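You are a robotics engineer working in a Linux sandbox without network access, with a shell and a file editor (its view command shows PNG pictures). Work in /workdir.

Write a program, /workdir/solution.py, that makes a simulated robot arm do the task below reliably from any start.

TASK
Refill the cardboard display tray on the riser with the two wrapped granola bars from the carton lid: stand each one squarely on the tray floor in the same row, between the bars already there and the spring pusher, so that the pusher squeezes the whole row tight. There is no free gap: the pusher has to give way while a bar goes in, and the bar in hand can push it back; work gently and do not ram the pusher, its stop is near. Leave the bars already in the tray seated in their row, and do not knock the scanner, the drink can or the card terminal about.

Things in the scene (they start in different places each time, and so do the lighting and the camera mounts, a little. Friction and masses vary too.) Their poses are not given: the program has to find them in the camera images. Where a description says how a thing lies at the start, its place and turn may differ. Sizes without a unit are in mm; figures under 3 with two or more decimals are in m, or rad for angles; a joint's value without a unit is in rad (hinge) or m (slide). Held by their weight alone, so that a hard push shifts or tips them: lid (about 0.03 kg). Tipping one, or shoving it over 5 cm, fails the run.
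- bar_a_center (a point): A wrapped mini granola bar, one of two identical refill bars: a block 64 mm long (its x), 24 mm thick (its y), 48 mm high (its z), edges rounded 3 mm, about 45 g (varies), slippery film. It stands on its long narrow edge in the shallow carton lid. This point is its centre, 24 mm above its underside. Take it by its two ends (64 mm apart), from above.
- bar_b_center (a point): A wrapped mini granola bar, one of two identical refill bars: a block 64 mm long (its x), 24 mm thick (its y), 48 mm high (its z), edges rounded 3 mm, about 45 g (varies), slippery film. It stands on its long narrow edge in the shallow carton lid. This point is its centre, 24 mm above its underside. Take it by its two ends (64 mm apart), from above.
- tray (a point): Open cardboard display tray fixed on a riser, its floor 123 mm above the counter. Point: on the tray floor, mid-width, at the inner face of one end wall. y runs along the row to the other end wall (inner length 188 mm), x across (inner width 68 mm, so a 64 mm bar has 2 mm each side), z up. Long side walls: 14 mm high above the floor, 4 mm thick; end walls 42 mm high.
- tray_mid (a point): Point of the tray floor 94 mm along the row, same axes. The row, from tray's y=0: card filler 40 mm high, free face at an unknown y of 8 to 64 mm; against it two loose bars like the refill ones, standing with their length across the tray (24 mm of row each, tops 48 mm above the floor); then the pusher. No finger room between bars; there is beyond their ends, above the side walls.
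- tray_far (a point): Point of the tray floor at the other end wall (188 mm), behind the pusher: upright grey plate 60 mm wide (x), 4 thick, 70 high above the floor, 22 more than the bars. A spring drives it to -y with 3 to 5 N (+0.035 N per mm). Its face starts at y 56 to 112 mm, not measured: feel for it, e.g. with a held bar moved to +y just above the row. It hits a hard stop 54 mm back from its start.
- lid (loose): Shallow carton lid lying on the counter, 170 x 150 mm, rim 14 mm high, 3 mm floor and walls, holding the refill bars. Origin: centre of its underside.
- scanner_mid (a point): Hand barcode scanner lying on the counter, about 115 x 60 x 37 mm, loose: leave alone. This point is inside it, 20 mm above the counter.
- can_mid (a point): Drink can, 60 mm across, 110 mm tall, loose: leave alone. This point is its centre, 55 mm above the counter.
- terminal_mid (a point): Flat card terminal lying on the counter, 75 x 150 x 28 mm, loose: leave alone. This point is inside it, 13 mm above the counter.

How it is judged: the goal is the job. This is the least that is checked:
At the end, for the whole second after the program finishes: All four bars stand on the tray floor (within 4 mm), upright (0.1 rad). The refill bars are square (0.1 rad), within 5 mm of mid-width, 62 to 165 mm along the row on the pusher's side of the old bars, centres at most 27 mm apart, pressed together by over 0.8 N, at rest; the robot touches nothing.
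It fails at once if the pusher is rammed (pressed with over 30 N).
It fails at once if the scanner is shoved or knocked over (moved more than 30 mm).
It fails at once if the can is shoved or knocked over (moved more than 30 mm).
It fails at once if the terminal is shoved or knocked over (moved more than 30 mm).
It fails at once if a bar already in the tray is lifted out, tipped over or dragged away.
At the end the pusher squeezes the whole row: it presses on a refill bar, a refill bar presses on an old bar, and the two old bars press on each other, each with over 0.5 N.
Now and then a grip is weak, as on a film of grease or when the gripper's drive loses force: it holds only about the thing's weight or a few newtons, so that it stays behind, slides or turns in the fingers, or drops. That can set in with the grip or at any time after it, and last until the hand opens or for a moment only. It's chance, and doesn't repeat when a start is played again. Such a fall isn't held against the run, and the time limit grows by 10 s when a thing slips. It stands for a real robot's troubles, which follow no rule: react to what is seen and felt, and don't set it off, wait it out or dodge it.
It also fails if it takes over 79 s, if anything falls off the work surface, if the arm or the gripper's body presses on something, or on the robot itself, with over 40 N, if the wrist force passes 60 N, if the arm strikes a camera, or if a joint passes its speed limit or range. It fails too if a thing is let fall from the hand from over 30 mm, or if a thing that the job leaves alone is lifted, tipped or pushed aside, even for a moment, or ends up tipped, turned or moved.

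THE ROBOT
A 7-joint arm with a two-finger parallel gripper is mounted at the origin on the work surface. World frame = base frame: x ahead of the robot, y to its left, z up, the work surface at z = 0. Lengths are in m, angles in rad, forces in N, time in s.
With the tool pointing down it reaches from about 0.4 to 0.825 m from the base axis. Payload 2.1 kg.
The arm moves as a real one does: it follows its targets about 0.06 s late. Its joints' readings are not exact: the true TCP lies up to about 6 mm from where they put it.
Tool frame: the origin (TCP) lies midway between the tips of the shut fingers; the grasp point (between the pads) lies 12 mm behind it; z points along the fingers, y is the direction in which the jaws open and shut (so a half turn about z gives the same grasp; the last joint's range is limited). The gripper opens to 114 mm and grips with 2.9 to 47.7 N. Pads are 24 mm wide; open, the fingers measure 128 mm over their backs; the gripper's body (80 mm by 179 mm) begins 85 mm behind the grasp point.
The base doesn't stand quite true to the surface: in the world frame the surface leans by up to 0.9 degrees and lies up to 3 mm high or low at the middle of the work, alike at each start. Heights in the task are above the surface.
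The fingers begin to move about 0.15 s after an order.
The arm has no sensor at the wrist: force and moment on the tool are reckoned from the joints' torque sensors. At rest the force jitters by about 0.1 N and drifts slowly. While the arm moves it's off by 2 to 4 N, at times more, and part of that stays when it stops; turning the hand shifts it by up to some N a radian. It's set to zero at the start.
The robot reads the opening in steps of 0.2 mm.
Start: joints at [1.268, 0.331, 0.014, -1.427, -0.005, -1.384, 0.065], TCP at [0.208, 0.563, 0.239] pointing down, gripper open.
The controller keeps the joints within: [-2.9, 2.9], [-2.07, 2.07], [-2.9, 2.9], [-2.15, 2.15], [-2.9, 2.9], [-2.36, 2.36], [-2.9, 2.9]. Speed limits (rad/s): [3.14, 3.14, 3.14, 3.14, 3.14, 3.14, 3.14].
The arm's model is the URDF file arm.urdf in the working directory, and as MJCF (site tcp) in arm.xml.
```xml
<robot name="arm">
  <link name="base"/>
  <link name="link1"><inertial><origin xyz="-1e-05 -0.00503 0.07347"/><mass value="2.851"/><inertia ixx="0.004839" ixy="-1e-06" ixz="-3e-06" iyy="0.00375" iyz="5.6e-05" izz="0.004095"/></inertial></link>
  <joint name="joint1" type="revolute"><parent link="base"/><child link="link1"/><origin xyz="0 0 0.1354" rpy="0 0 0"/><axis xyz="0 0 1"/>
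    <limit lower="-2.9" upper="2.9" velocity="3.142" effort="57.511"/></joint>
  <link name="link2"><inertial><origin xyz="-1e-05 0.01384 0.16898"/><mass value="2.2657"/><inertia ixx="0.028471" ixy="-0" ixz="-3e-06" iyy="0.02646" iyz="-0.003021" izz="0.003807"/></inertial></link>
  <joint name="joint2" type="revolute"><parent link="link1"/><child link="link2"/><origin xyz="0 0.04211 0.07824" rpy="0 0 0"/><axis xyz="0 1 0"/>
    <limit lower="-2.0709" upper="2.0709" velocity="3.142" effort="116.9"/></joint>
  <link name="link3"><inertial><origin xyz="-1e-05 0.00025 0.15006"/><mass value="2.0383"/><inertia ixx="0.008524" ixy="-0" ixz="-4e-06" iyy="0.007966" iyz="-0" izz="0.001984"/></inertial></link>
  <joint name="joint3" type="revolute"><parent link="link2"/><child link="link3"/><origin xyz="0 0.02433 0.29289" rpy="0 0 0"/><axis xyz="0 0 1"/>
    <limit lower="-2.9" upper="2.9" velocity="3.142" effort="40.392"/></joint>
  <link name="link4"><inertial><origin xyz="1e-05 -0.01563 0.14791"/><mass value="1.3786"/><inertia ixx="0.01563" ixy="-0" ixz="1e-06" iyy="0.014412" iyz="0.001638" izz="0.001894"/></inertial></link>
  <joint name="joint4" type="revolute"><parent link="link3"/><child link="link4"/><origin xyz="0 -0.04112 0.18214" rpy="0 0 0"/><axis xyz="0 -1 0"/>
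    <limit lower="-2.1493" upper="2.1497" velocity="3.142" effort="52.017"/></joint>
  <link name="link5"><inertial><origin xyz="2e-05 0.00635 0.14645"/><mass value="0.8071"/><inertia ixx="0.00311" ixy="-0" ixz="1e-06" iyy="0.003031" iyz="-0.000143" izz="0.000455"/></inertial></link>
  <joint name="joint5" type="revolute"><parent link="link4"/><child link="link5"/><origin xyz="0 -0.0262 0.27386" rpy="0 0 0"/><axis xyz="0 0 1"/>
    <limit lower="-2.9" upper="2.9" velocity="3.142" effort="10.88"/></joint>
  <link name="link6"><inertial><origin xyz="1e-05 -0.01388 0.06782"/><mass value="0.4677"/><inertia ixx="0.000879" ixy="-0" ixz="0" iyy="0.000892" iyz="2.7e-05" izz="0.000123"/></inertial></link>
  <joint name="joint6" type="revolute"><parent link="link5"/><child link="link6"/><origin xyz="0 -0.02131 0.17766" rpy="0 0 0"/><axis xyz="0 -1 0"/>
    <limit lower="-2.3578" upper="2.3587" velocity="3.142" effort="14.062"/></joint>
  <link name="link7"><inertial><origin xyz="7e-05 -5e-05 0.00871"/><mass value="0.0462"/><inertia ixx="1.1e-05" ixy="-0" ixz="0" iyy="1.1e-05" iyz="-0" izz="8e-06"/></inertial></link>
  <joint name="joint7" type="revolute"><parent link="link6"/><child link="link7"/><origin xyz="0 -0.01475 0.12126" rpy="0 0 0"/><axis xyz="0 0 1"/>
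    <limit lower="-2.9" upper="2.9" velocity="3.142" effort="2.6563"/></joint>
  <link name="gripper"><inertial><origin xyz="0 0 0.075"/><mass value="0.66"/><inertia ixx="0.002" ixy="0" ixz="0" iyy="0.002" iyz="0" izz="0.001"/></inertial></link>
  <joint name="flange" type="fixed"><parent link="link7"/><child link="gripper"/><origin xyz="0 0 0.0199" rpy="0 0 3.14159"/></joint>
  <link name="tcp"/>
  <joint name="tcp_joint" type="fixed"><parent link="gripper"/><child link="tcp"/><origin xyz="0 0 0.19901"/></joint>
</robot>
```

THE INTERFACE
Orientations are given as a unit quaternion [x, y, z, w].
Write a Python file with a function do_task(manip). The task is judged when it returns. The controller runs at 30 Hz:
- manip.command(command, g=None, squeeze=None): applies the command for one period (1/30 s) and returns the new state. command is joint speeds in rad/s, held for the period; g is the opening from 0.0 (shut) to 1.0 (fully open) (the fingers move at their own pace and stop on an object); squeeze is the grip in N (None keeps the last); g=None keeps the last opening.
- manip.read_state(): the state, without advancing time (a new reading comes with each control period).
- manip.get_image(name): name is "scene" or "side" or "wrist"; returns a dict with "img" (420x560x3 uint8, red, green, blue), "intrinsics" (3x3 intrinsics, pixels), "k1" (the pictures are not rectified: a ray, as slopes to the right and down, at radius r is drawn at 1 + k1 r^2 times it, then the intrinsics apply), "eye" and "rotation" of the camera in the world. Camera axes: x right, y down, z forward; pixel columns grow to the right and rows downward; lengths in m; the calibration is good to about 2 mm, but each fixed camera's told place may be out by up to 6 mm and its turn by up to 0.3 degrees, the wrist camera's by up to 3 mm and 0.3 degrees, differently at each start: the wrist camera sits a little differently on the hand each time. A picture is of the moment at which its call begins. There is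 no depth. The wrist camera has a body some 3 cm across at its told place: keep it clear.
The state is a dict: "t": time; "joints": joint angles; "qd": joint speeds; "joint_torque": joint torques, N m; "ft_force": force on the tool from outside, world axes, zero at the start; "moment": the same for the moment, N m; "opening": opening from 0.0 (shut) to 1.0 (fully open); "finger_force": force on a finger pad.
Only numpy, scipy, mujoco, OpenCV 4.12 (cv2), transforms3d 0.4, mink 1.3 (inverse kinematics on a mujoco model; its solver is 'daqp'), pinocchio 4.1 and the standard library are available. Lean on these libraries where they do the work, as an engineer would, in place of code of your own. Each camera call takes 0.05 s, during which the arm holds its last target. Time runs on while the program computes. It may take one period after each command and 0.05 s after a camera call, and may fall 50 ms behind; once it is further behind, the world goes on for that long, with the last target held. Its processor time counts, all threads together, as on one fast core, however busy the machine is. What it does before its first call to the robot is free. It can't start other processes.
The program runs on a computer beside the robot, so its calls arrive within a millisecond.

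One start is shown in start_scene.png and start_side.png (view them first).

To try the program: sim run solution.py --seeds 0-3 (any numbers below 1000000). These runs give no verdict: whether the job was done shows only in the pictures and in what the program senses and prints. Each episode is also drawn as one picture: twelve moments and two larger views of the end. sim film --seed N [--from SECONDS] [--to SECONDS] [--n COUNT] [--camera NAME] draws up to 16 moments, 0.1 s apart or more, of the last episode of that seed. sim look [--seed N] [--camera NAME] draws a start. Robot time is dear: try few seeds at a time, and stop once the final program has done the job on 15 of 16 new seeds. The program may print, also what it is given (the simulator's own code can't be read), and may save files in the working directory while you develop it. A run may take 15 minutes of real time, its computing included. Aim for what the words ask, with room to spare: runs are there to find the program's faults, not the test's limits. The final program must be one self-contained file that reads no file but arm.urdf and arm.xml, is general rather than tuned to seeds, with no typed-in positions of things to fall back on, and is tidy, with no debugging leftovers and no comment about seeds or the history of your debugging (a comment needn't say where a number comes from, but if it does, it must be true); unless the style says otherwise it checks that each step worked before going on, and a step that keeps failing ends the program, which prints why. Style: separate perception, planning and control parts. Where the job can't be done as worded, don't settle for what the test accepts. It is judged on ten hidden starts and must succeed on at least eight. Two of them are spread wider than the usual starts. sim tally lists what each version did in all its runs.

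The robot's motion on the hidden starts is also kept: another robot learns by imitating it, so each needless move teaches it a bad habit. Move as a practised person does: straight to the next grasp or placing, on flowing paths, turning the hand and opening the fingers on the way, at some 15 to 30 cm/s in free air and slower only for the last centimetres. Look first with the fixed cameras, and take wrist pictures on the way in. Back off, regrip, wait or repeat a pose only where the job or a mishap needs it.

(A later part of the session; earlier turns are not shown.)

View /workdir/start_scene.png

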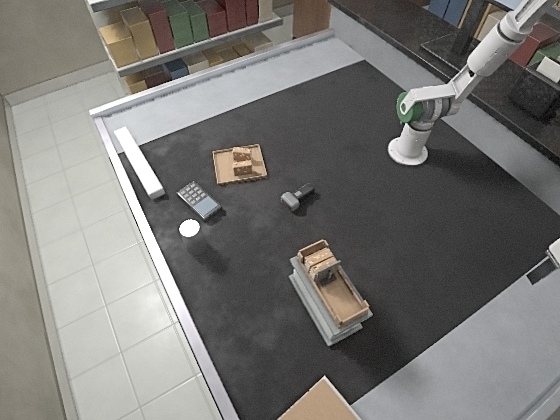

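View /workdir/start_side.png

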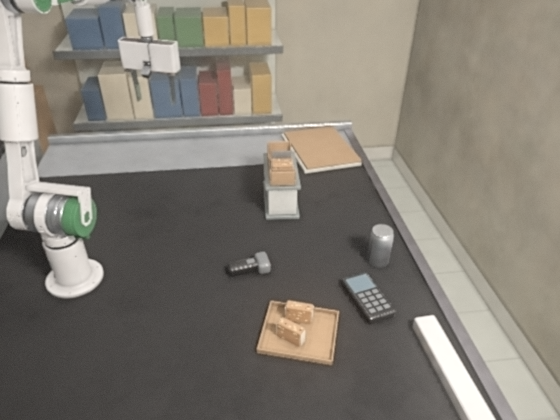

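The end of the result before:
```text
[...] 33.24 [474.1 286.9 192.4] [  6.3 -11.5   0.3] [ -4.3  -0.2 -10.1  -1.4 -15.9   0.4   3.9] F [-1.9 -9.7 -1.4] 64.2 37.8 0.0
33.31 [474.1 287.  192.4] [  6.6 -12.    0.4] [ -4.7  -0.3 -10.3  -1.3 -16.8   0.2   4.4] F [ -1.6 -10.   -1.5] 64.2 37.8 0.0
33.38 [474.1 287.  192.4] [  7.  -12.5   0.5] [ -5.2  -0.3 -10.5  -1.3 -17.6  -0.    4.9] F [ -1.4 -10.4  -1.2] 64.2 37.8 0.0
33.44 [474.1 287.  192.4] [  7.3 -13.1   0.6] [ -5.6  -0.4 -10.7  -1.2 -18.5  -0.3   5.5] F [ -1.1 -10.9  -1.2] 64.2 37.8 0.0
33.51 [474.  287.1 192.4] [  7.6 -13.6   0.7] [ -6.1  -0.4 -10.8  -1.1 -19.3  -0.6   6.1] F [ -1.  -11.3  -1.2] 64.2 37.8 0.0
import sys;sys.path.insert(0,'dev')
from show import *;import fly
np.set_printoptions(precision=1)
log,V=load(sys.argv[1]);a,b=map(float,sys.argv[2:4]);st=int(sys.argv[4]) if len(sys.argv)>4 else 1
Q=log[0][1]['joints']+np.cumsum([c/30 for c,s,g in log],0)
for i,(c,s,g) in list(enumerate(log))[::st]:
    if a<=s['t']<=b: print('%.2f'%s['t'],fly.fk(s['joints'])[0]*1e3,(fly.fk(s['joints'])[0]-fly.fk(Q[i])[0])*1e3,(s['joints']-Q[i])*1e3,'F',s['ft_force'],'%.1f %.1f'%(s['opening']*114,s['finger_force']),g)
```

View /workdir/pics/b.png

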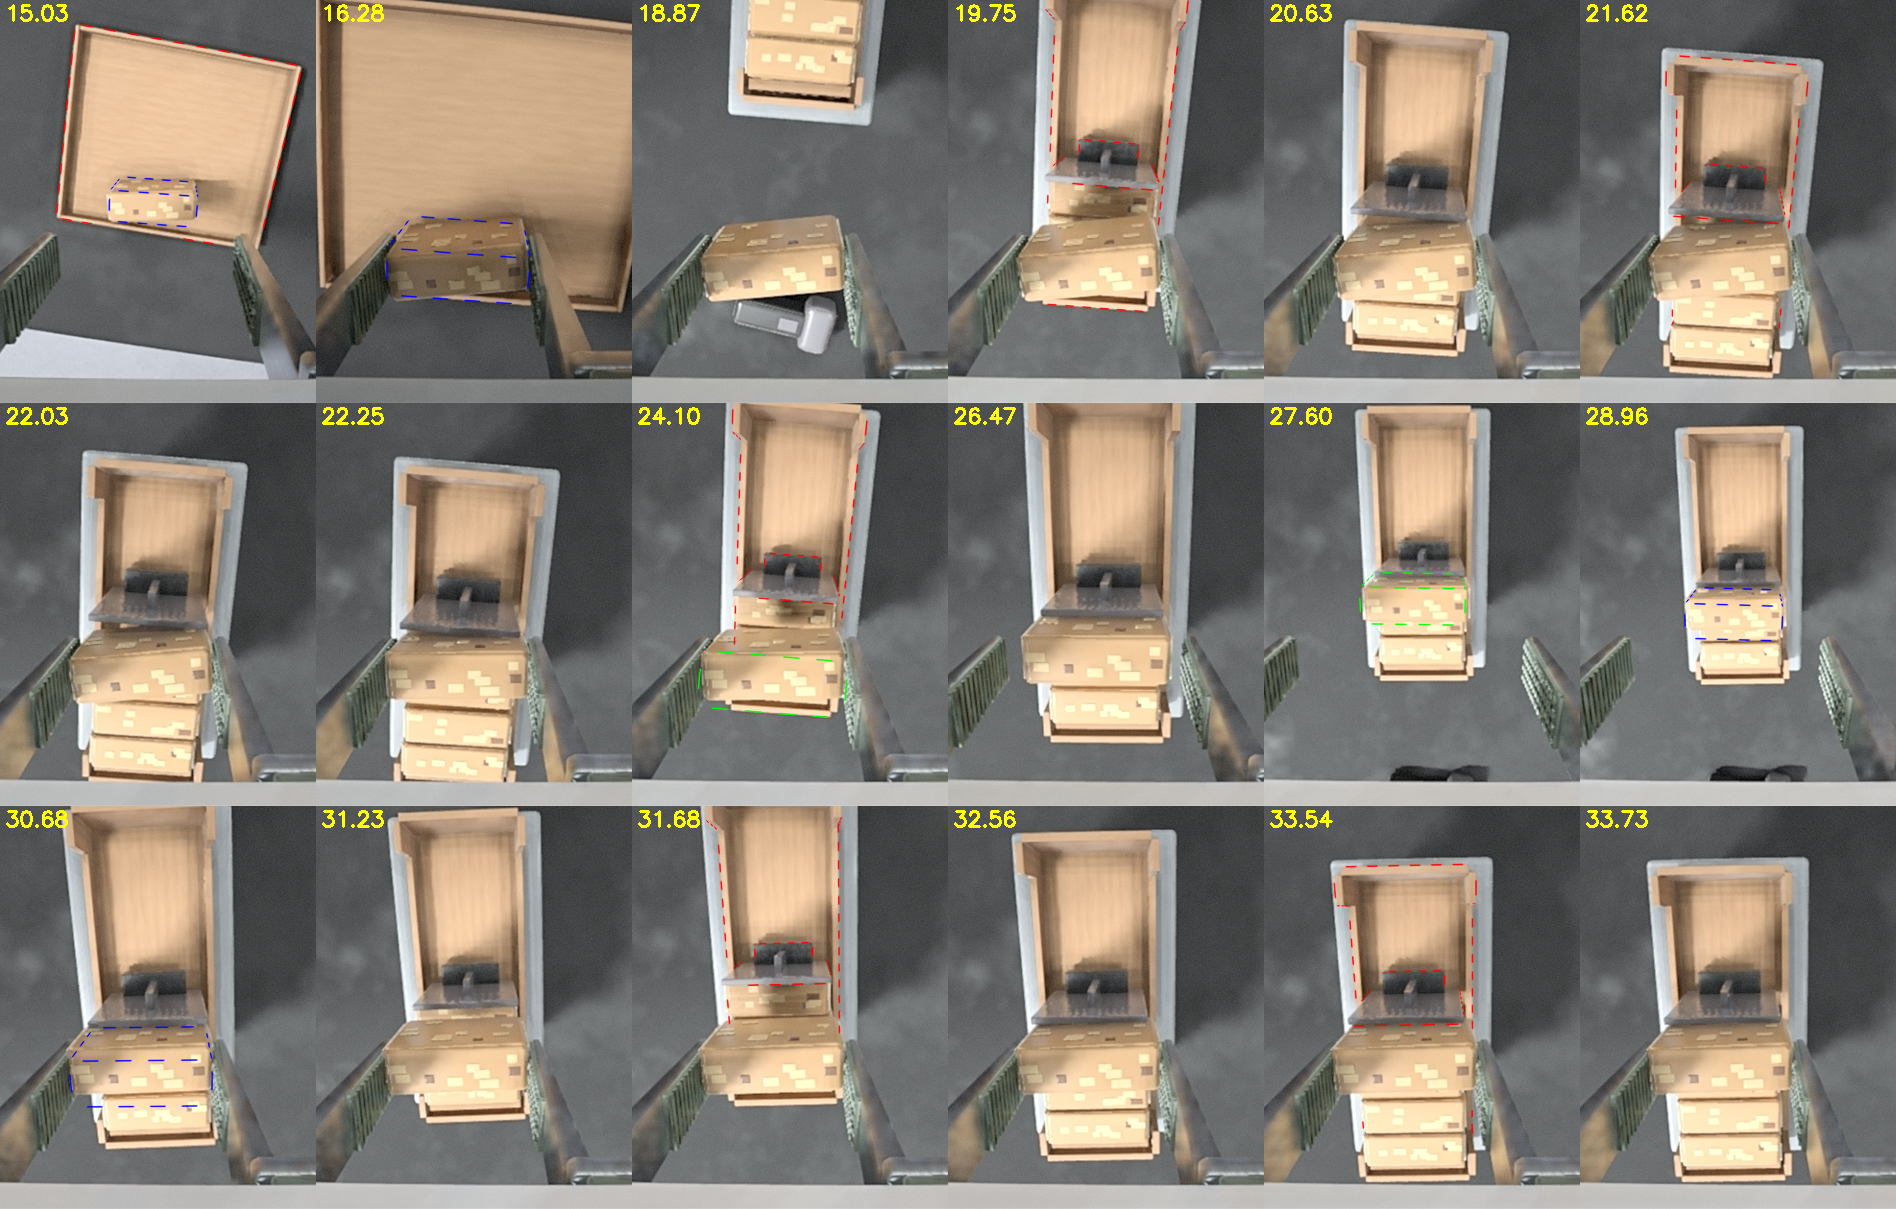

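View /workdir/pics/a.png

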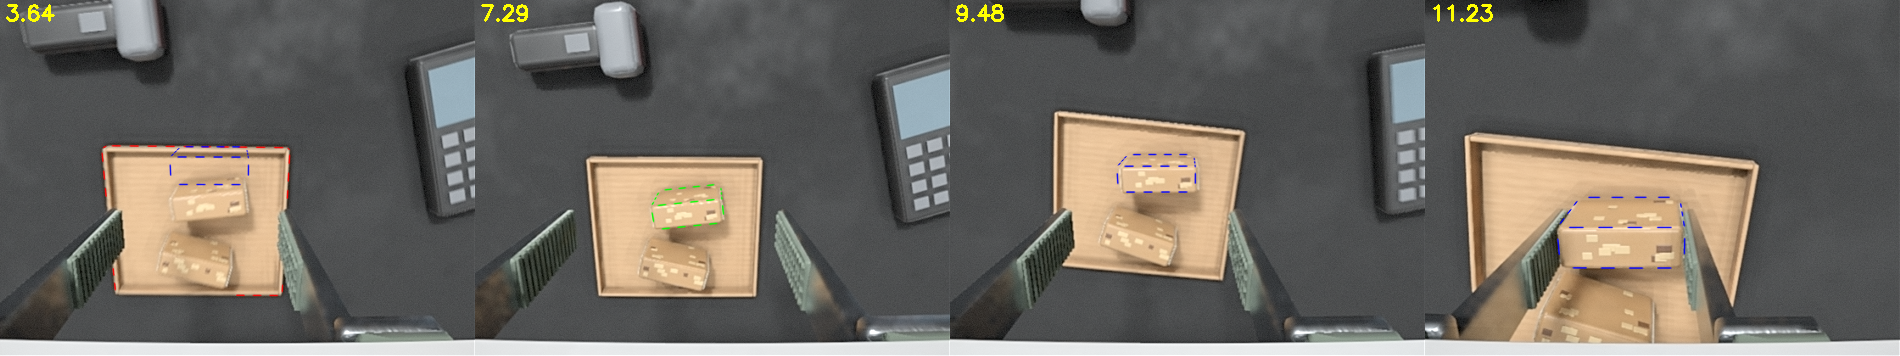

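```bash
cd /workdir && cat > dev/t18.py <<'EOF'
import sys,time;sys.path.insert(0,'dev')
from show import *
ims=[]
for name,t in [('31',15.03),('31',16.28),('31',28.96),('31',30.68),('32',3.64),('32',9.48)]:
    log,V=load(name);v=min([v for v in V if v.hand is not None],key=lambda v:abs(v.t-t));d=[d for d in v.dbg if d[3]==(0,0,255)]
    hw=100 if v.opening<.07 else 75
    ims.append(crop(S,v,d[0][0][:3,3],(hw,hw),300/hw,d))
sheet(ims,3,'a.png')
log,V=load('32');L=S.find_lid(V[:2]);ims=[]
for v in V[:2]: ims.append(crop(S,v,L[0][:3,3],(50,50),8,[(L[0]@b,S.bar_outline(v,L[0]@b),0,(0,0,255)) for b in L[1]]))
sheet(ims,2,'b.png')
EOF
python dev/t18.py; cat dev/t12.py; head -20 dev/show.py
```

View /workdir/pics/a.png

View /workdir/pics/b.png

```text
import sys,time;sys.path.insert(0,'dev')
from show import *
dd=[]
for s in (1,2,3,7,8,10,11,12,13,14,15,16,17,19):
    log,V=load(f'{s}lid');t=time.process_time()
    T,p=S.find_tray(V[:2]);L,bars=S.find_lid(V[:2]);t0=time.process_time()-t
    res=[]
    for v in V[4:6]:
        t=time.process_time()
        f=S.fit_lid(v,L,[S.block(L@B,S.BAR+.012,S.IGNORED) for B in bars]);o=[]
        for B in bars:
            g=S.refine_bar(v,f.T@B);o.append(np.r_[g.T[:2,3]*1e3,np.degrees(S.heading(g.T[:3,0]))%180,g.score])
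        res.append(np.array(o))
    d=res[0]-res[1];d[:,2]=(d[:,2]+90)%180-90;dd.append(d[:,:3]);print(s,d[:,:3].round(1).ravel(),res[0][:,3].round(2),round(t0,3),round(time.process_time()-t,3))
print(np.vstack(dd).mean(0),np.vstack(dd).std(0),abs(np.vstack(dd)).max(0))
import sys;sys.path.insert(0,'dev')
import sol as S;from viz import *
def load(name):
    log,V=pickle.load(open(f'data/r{name}.pkl','rb'));out=[]
    for d in V:
        v=S.View(d['shot']);v.T,v.hand,v.opening,v.t=d['T'],d['hand'],d['opening'],d['t'];v.dbg=[(T,S.Outline(*o),s,c) for T,o,s,c in d['dbg']];out.append(v)
    return log,out
def full(v,sc,box=(90,0,420,420)):
    x0,y0,x1,y1=box
    im=cv2.warpAffine(v.rgb.astype(np.uint8),np.array([[sc,0,-x0*sc],[0,sc,-y0*sc]],float),(int((x1-x0)*sc),int((y1-y0)*sc)),flags=cv2.INTER_CUBIC)
    for T,o,sl,col in v.dbg:
        m=o.middle+np.outer(o.slides*sl,[0,1,0])
        a=(v.project(S.apply(T,m-o.half*.6))-[x0,y0])*sc;b=(v.project(S.apply(T,m+o.half*.6))-[x0,y0])*sc
        for p,q in zip(a,b): cv2.line(im,tuple((p*16).astype(int)),tuple((q*16).astype(int)),col,1,cv2.LINE_AA,4)
    cv2.putText(im,'%.2f'%v.t,(5,20),0,.7,(255,255,0),2)
    return im
if __name__=='__main__':
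    log,V=load(sys.argv[1]);V=[v for v in V[3:] if v.hand is not None]
    a,b=(float(x) for x in sys.argv[2:4]);V=[v for v in V if a<=v.t<=b]
    V=[v for i,v in enumerate(V) if i+1==len(V) or V[i+1].t!=v.t]
```

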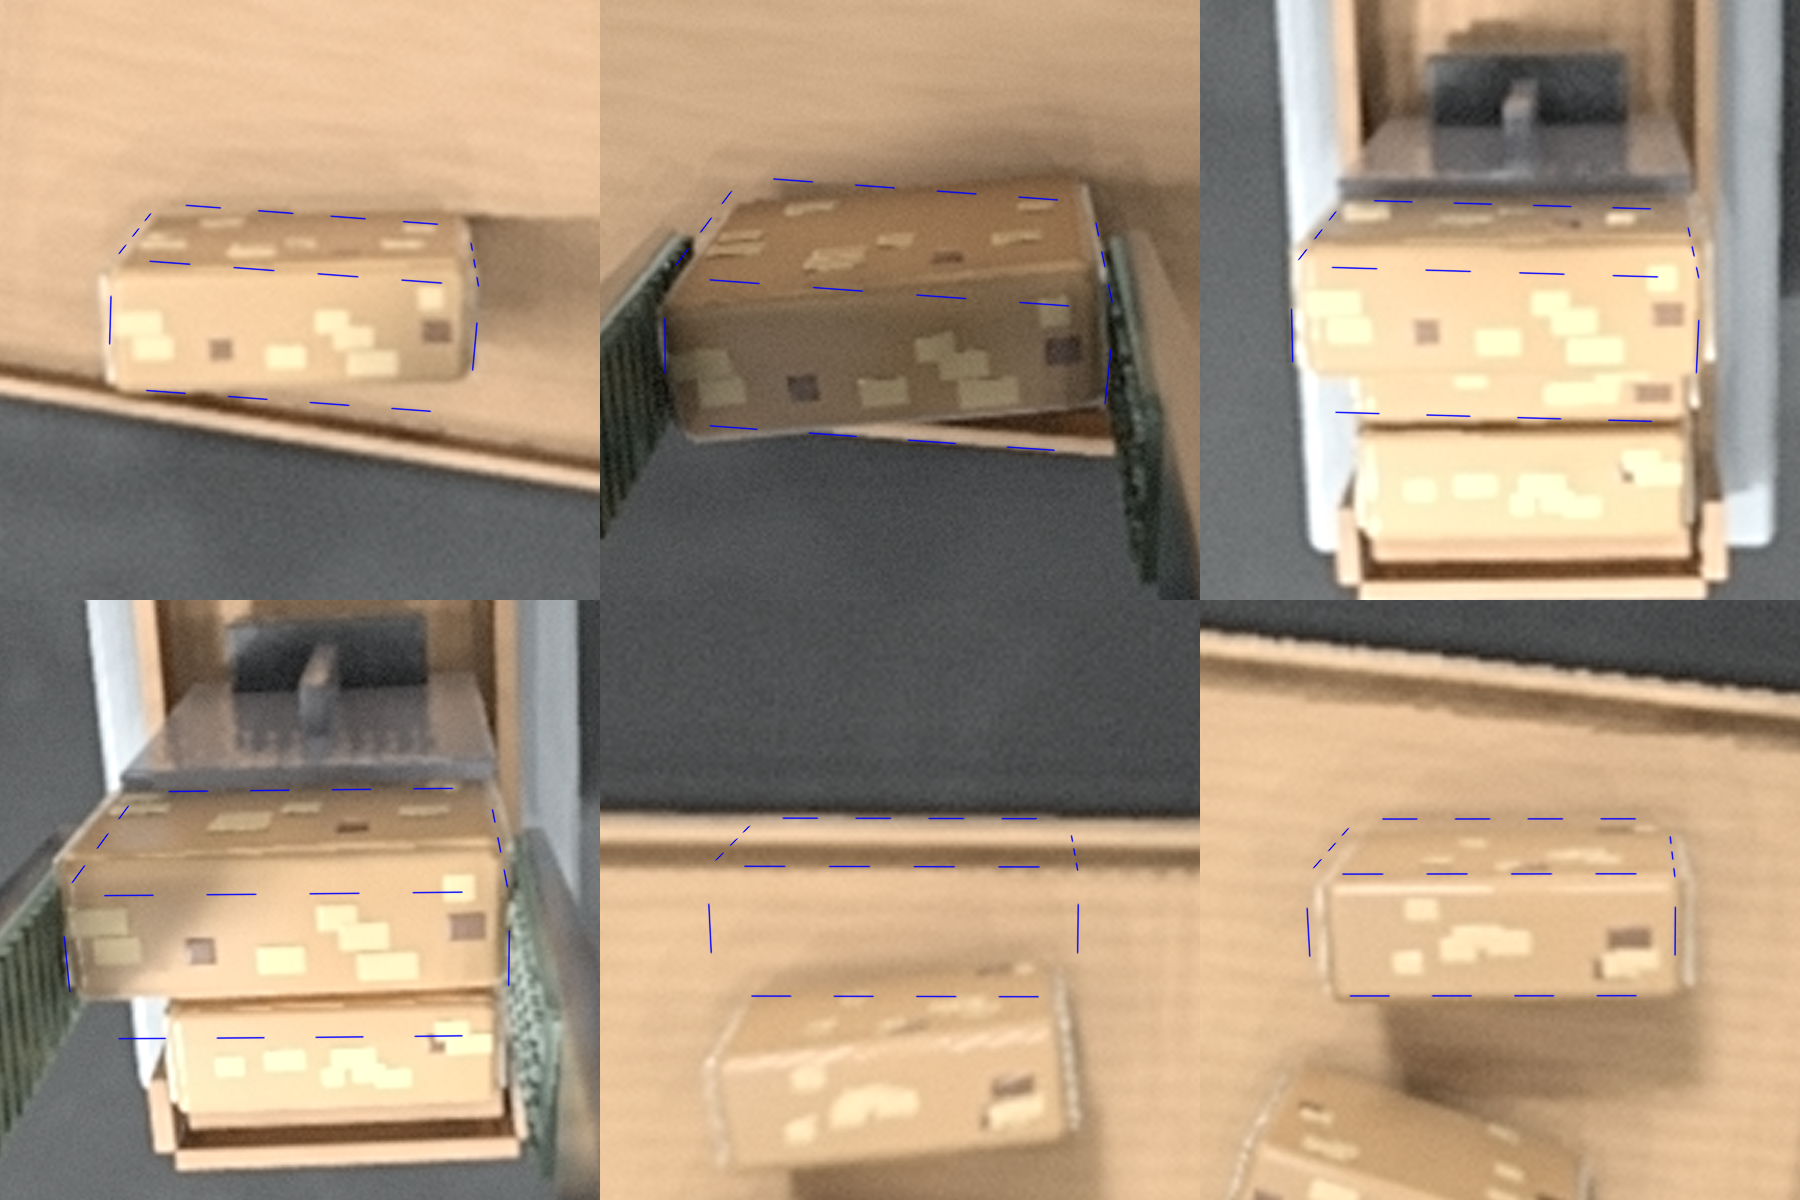

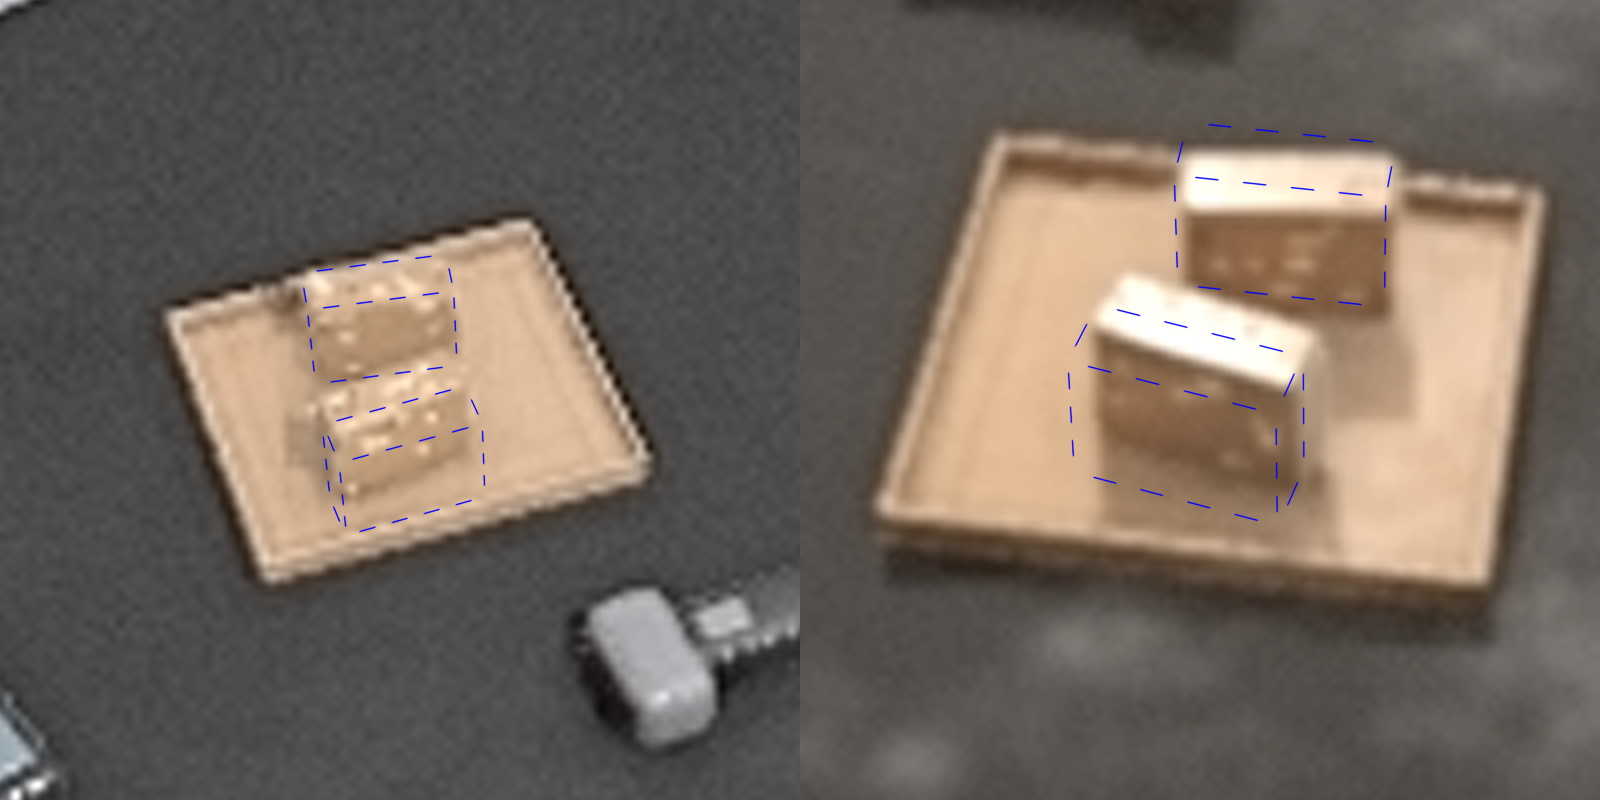

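```bash
cd /workdir && cat dev/viz.py; cat dev/fly.py | head -60; cat > dev/t19.py <<'EOF'
import sys,time;sys.path.insert(0,'dev')
from show import *
for name in ['1lid','0','6','30']:
    log,V=load(name);print(name,[(round(v.t,1),None if v.hand is None else (round(v.hand[2,3]*1e3),round(v.opening*1e3)),len(v.dbg)) for v in V])
ims=[]
for name in ['30','33','21i']:
    log,V=load(name)
    for v in V:
        d=[d for d in v.dbg if d[3]==(0,0,255)]
        if d and v.opening<.07:
            g=S.level_grid((0,0),(.036,.016),.0002,.024)
            im=S.sample(v.rgb,v.project(S.apply(d[0][0],g))).clip(0,255).astype(np.uint8)
            cv2.rectangle(im,(20,20),(340,140),(0,0,255));ims.append(im)
sheet(ims,4,'a.png')
EOF
python dev/t19.py
```

View /workdir/pics/a.png

```text
import cv2,numpy as np,pickle
np.set_printoptions(precision=4,suppress=True,linewidth=200)
def crop(S,view,centre,hw,sc,draw=()):
    c=view.project(np.array(centre)); x0,y0=int(c[0]-hw[0]),int(c[1]-hw[1])
    M=np.array([[sc,0,-x0*sc],[0,sc,-y0*sc]],float)
    im=cv2.warpAffine(view.rgb.astype(np.uint8),M,(int(2*hw[0]*sc),int(2*hw[1]*sc)),flags=cv2.INTER_CUBIC)
    for T,o,sl,col in draw:
        m=o.middle+np.outer(o.slides*sl,[0,1,0])
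        a=(view.project(S.apply(T,m-o.half*.6))-[x0,y0])*sc;b=(view.project(S.apply(T,m+o.half*.6))-[x0,y0])*sc
        for p,q in zip(a,b): cv2.line(im,tuple((p*16).astype(int)),tuple((q*16).astype(int)),col,1,cv2.LINE_AA,4)
    return im
def sheet(ims,n,name):
    ims=list(ims)
    while len(ims)%n: ims.append(np.zeros_like(ims[0]))
    cv2.imwrite('/workdir/pics/'+name,np.vstack([np.hstack(ims[i:i+n]) for i in range(0,len(ims),n)])[...,::-1])
import pickle, time, numpy as np, mujoco
from scipy.spatial.transform import Rotation as Ro
M=mujoco.MjModel.from_xml_path('arm.xml');D=mujoco.MjData(M)
def fk(q):
    D.qpos[:]=q;mujoco.mj_kinematics(M,D);mujoco.mj_comPos(M,D)
    return D.site_xpos[0].copy(),D.site_xmat[0].reshape(3,3).copy()
def Rd(a): return np.array([[np.cos(a),np.sin(a),0],[np.sin(a),-np.cos(a),0],[0,0,-1]])
def ik(q,p,R):
    q=q.copy()
    for i in range(4):
        p0,R0=fk(q);J=np.zeros((6,7));mujoco.mj_jacSite(M,D,J[:3],J[3:],0)
        e=np.r_[p-p0,Ro.from_matrix(R@R0.T).as_rotvec()]
        Ji=J.T@np.linalg.inv(J@J.T+1e-6*np.eye(6))
        n=np.zeros(7);n[2]=-.05*q[2]
        q+=Ji@e+(np.eye(7)-Ji@J)@n
    return q
def do_task(m):
    s=m.read_state();q=s['joints'].copy();p,R=fk(q);a=np.arctan2(R[1,0],R[0,0]);log=[];pics=[]
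    def go(p1,a1,T,g=None,shot=None):
        nonlocal q,p,a
        p1=np.array(p1);n=int(T*30)
        for i in range(1,n+9):
            u=min(1,i/n);u=u**3*(10-15*u+6*u*u)
            qn=ik(q,p+(p1-p)*u,Rd(a+(a1-a)*u));s=m.command((qn-q)*30,g=g);q=qn;log.append((q,s))
            if shot==i: pics.append((m.get_image('wrist'),s))
        p,a=p1,a1
        pics.append((m.get_image('wrist'),s))
    r=np.radians
    go([.62,.09,.30],r(70),2.4,shot=55)
    go([.63,.11,.225],r(70),.8,g=.56)
    go([.64,.14,.30],r(-110),2.2,g=.8)
    go([.63,.11,.225],r(-110),.8,g=.56)
    go([.49,-.22,.2],r(-80),2.,g=.8,shot=40)
    go([.49,-.22,.10],r(-80),.8)
    pickle.dump((log,pics),open('data/fly.pkl','wb'))
1lid [(0, None, 0), (0, None, 0), (0, (238, 114), 0), (3.5, (163, 90), 0), (4.0, (142, 90), 0), (4.5, (102, 90), 0)]
0 [(0, None, 0), (0, None, 0), (0, (238, 114), 0), (3.2, (164, 90), 6), (4.0, (111, 90), 1), (5.8, (126, 64), 1), (7.3, (211, 64), 2), (8.0, (193, 64), 2), (9.1, (192, 64), 2), (11.6, (187, 90), 1), (13.9, (113, 90), 1), (15.7, (124, 64), 1), (17.6, (201, 64), 2), (18.2, (192, 64), 2), (19.3, (191, 64), 2), (21.6, (188, 90), 1)]
6 [(0, None, 1), (0, None, 1), (0.3, (238, 114), 1), (3.6, (132, 88), 2), (6.4, (228, 65), 2), (7.5, (191, 65), 1), (8.2, (193, 65), 0), (8.7, (193, 65), 1), (11.0, (188, 88), 1), (12.7, (130, 88), 2), (15.7, (225, 64), 2), (16.9, (191, 64), 1), (17.7, (194, 64), 0), (18.3, (194, 64), 1), (20.6, (188, 88), 1)]
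30 [(0, None, 1), (0, None, 1), (0.3, (238, 114), 1), (3.7, (133, 88), 2), (5.0, (21, 64), 1), (6.9, (220, 64), 1), (7.9, (204, 64), 1), (8.8, (194, 64), 0), (9.2, (193, 64), 1), (9.6, (184, 64), 0), (11.6, (186, 88), 1), (14.1, (130, 88), 2), (15.4, (22, 64), 1), (17.5, (219, 64), 0), (18.7, (203, 64), 1), (19.7, (192, 64), 0), (20.2, (192, 64), 1), (20.4, (192, 64), 1), (20.8, (183, 64), 0), (22.7, (185, 88), 1)]
```

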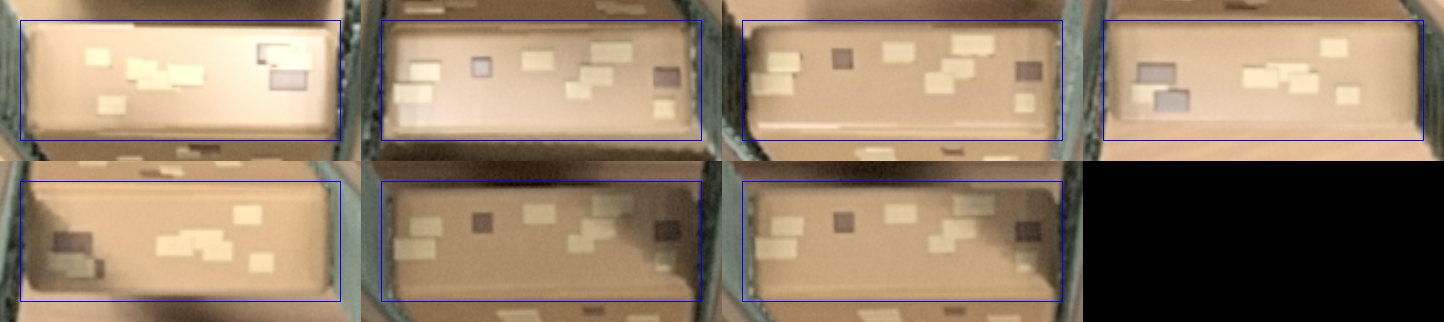

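```bash
cd /workdir && cat > dev/label.py <<'EOF'
"""dev only: exact labels of bars in wrist views by fleck template"""
import sys,time,os;sys.path.insert(0,'dev')
from show import *
G=S.level_grid((0,0),(.027,.008),.001,.024).reshape(-1,3)
def hp(v):
    L=np.log(v.smooth+10);c=np.dstack([L[...,1]*.3,L[...,1]-L[...,0]]).astype(np.float32);return c-cv2.GaussianBlur(c,(0,0),6)
if os.path.exists('data/tpl.pkl'): TP=pickle.load(open('data/tpl.pkl','rb'))
else:
    log,V=load('30');TP=[]
    for v in V:
        d=[d for d in v.dbg if d[3]==(0,0,255)]
        if d and v.opening<.07:
            t=S.sample(hp(v),v.project(S.apply(d[0][0],G))[None])[0];TP.append(t-t.mean(0))
    TP=np.array([S.unit(t.ravel()) for t in TP]+[S.unit(t[::-1].ravel()) for t in TP]);pickle.dump(TP,open('data/tpl.pkl','wb'))
def label(v,T,reach=.03,span=24):
    im=hp(v)
    def go(T,reach,step,yaws):
        best=(-1,)
        for y in np.radians(yaws):
            R=S.turn('z',y)@T[:3,:3];c=S.level_grid(T[:2,3],(reach,reach),step,T[2,3]).reshape(-1,3)
            f=S.sample(im,v.project(c[:,None]+G@R.T));f=f-f.mean(1,keepdims=True)
            s=(S.unit(f.reshape(len(c),-1))@TP.T).max(1);j=s.argmax()
            if s[j]>best[0]: best=(s[j],S.pose(c[j],R))
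        return best
    s,T=go(T,reach,.0015,np.arange(-span,span+1,4));s,T=go(T,.002,.0005,np.arange(-4,4.1,1));s,T=go(T,.0004,.0002,np.arange(-1,1.1,.25))
    return T,s
def err(T,Tt):
    d=S.apply(S.inv(Tt),T[:3,3])*1e3;return np.r_[d[:2],np.degrees(S.wrap(2*(S.heading(T[:3,0])-S.heading(Tt[:3,0])))/2)]
def lidcase(name):
    log,V=load(name);L,bars=S.find_lid(V[:2]);out=[]
    W=[v for v in V[3:] if v.hand is not None and .1<v.hand[2,3]<.15 and v.opening>.08 and S.norm((v.hand-L)[:2,3])<.12]
    for k,v in enumerate(W):
        f=S.fit_lid(v,L,[S.block(L@B,S.BAR+.012,S.IGNORED) for B in bars])
        if f.support<.5: continue
        for B in bars:
            if not v.inside(v.project(S.apply(f.T@B,G)),3).all(): continue
            T,s=label(v,f.T@B,.024)
            if s>.55: out.append(dict(name=name,view=V.index(v),lid=f.T,T=T,s=s,prior=f.T@B,near=S.norm((v.hand-T)[:2,3])))
    return out
if __name__=='__main__':
    db=pickle.load(open('data/db.pkl','rb')) if os.path.exists('data/db.pkl') else {}
    for name in sys.argv[1:]:
        cs=lidcase(name);log,V=load(name);held=[]
        for i,v in enumerate(V):
            d=[d for d in v.dbg if d[3]==(0,0,255)]
            if d and abs(d[0][0][2,2])>.99 and ((v.opening<.07) or d[0][0][2,3]>.1):
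                T,s=label(v,d[0][0],.009,12)
                if s>.5: held.append(dict(name=name,view=i,T=T,s=s,got=d[0][0],held=v.opening<.07))
        db[name]=(cs,held)
        print(name,[(c['view'],round(c['s'],2),err(c['prior'],c['T']).round().tolist()) for c in cs])
        print('    ',[(c['view'],int(c['held']),round(c['s'],2),err(c['got'],c['T']).round(1).tolist()) for c in held])
    pickle.dump(db,open('data/db.pkl','wb'))
EOF
python dev/label.py 1lid 2lid 3lid 7lid 8lid 10lid 11lid 12lid 13lid 14lid 15lid 16lid 17lid 19lid 0 6 2 12 17 3i 8i 21i 22i 30 31 32 33 | sed 's/np.float32//g'
```

```text
1lid [(4, (0.73), [0.0, 3.0, -2.0]), (4, (0.63), [3.0, -1.0, -2.0]), (5, (0.71), [0.0, 3.0, -2.0]), (5, (0.63), [3.0, -1.0, -2.0])]
     []
2lid [(4, (0.65), [-0.0, 0.0, 1.0]), (4, (0.61), [1.0, -2.0, -6.0]), (5, (0.63), [-0.0, 0.0, 1.0]), (5, (0.66), [1.0, -2.0, -6.0])]
     []
3lid [(4, (0.59), [1.0, -2.0, 5.0]), (5, (0.55), [0.0, 3.0, 4.0]), (5, (0.59), [2.0, -2.0, 5.0])]
     []
7lid [(4, (0.6), [-4.0, -2.0, 1.0]), (4, (0.58), [3.0, 2.0, -2.0]), (5, (0.66), [3.0, 3.0, -2.0])]
     []
8lid [(4, (0.61), [1.0, 1.0, 0.0]), (4, (0.62), [2.0, 0.0, -2.0]), (5, (0.61), [1.0, 1.0, 0.0]), (5, (0.68), [2.0, 0.0, -2.0])]
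     []
10lid [(4, (0.7), [-2.0, 3.0, 0.0]), (5, (0.67), [-2.0, 2.0, 0.0]), (5, (0.58), [0.0, -0.0, -2.0])]
     []
11lid [(4, (0.65), [4.0, 5.0, 5.0]), (4, (0.59), [1.0, 2.0, -4.0]), (5, (0.68), [4.0, 5.0, 6.0]), (5, (0.65), [1.0, 2.0, -3.0])]
     []
12lid [(4, (0.7), [-1.0, -4.0, -6.0]), (4, (0.66), [-0.0, -2.0, -6.0]), (5, (0.68), [-1.0, -4.0, -6.0]), (5, (0.72), [-0.0, -2.0, -5.0])]
     []
13lid [(4, (0.72), [0.0, 2.0, -6.0]), (4, (0.62), [2.0, -1.0, 5.0]), (5, (0.72), [0.0, 2.0, -6.0]), (5, (0.65), [2.0, -1.0, 5.0])]
     []
14lid [(4, (0.68), [-1.0, -2.0, 0.0]), (4, (0.61), [2.0, -1.0, -4.0]), (5, (0.67), [-1.0, -2.0, 0.0]), (5, (0.61), [2.0, -1.0, -4.0])]
     []
15lid [(4, (0.71), [0.0, -2.0, -2.0]), (4, (0.64), [-0.0, 1.0, -1.0]), (5, (0.78), [0.0, -2.0, -3.0]), (5, (0.63), [-0.0, 1.0, -1.0])]
     []
16lid [(4, (0.67), [-3.0, -1.0, 1.0]), (5, (0.73), [-3.0, -1.0, 2.0])]
     []
17lid [(4, (0.64), [1.0, 4.0, 3.0]), (4, (0.68), [-1.0, 1.0, 0.0]), (5, (0.67), [1.0, 4.0, 3.0]), (5, (0.7), [-1.0, 1.0, 0.0])]
     []
19lid [(4, (0.64), [2.0, -1.0, 3.0]), (4, (0.64), [-1.0, 2.0, 0.0]), (5, (0.69), [2.0, -0.0, 2.0]), (5, (0.71), [-1.0, 2.0, 0.0])]
     []
0 [(4, (0.66), [-1.0, -2.0, -1.0]), (10, (0.6), [-2.0, -2.0, -6.0])]
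     [(5, 1, (0.54), [0.0, 0.3, 1.5]), (6, 1, (0.53), [-0.3, -0.1, 1.0]), (7, 1, (0.59), [-0.2, 0.7, 1.0]), (8, 1, (0.58), [-0.2, -0.1, 1.0]), (11, 1, (0.57), [-0.5, 1.1, 0.0]), (12, 1, (0.57), [-0.7, 2.1, -1.0])]
6 [(3, (0.65), [1.0, -3.0, 5.0]), (9, (0.68), [1.0, -2.0, 5.0])]
     []
2 [(3, (0.61), [-1.0, -0.0, 1.0]), (3, (0.59), [1.0, -1.0, -6.0]), (10, (0.67), [-1.0, 2.0, 0.0])]
     [(4, 1, (0.61), [-0.0, -1.1, 2.0]), (11, 1, (0.64), [-0.9, 2.2, 1.0])]
12 [(3, (0.76), [-2.0, -3.0, -6.0]), (3, (0.61), [-0.0, -4.0, -5.0]), (10, (0.67), [-0.0, -2.0, -5.0])]
     [(4, 1, (0.93), [0.1, 0.8, 1.0]), (11, 1, (0.67), [-0.4, -1.5, -4.0])]
17 [(3, (0.67), [-1.0, 1.0, 0.0]), (10, (0.63), [1.0, 4.0, 3.0])]
     [(4, 1, (0.73), [0.5, 0.5, -0.5]), (11, 1, (0.64), [-0.3, 0.3, 2.0])]
3i [(3, (0.6), [1.0, -1.0, 5.0])]
     [(4, 1, (0.61), [-0.1, 0.2, 1.2]), (9, 1, (0.51), [0.5, -0.2, 2.5])]
8i [(3, (0.7), [1.0, 2.0, -1.0]), (3, (0.63), [2.0, 1.0, -2.0])]
     [(4, 1, (0.66), [-0.5, -1.3, -0.3])]
21i [(3, (0.62), [-0.0, -1.0, -1.0]), (3, (0.65), [0.0, -2.0, 1.0]), (11, (0.65), [0.0, -2.0, 1.0])]
     [(4, 1, (0.58), [-0.1, 0.3, 1.0]), (12, 1, (0.61), [-0.2, 1.2, 0.5]), (19, 1, (0.62), [-0.3, 1.2, 0.2])]
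22i [(3, (0.64), [-3.0, -2.0, -4.0]), (3, (0.66), [0.0, -0.0, 4.0]), (22, (0.61), [-3.0, -1.0, -4.0])]
     [(4, 1, (0.62), [-0.1, -1.2, 0.8]), (23, 1, (0.56), [0.4, -1.4, -0.5]), (45, 0, (0.6), [0.8, -0.6, 1.2]), (46, 1, (0.52), [0.2, -0.3, 0.0])]
30 [(3, (0.74), [-2.0, 0.0, -9.0]), (3, (0.82), [1.0, 3.0, 3.0]), (11, (0.69), [-1.0, -1.0, -8.0])]
     [(4, 1, (1.0), [0.0, 0.0, 0.0]), (12, 1, (1.0), [0.0, 0.0, 0.0])]
31 [(3, (0.56), [1.0, -1.0, -1.0]), (3, (0.64), [-2.0, -1.0, -3.0]), (11, (0.63), [1.0, -0.0, -2.0])]
     [(4, 1, (0.53), [0.2, -0.6, 0.0]), (12, 1, (0.58), [-0.1, -0.3, -11.5]), (25, 0, (0.51), [-1.5, -5.0, -2.7]), (26, 1, (0.58), [-0.4, -5.5, -2.2]), (34, 1, (0.55), [-0.1, -7.3, -1.8]), (58, 1, (0.51), [0.1, -9.8, 0.2])]
32 [(3, (0.61), [-0.0, -2.0, 2.0]), (3, (0.69), [-3.0, -19.0, -7.0]), (7, (0.65), [0.0, -1.0, 3.0]), (7, (0.67), [-3.0, -19.0, -7.0]), (15, (0.6), [-0.0, -1.0, 2.0])]
     [(8, 1, (0.61), [-0.3, 0.5, 1.5]), (16, 1, (0.63), [0.1, 1.5, -1.7])]
33 [(3, (0.61), [-2.0, -3.0, 4.0]), (11, (0.67), [-6.0, -2.0, 5.0])]
     [(4, 1, (0.65), [-0.1, 1.5, -0.2]), (12, 1, (0.71), [-0.2, 1.5, 0.5])]
```

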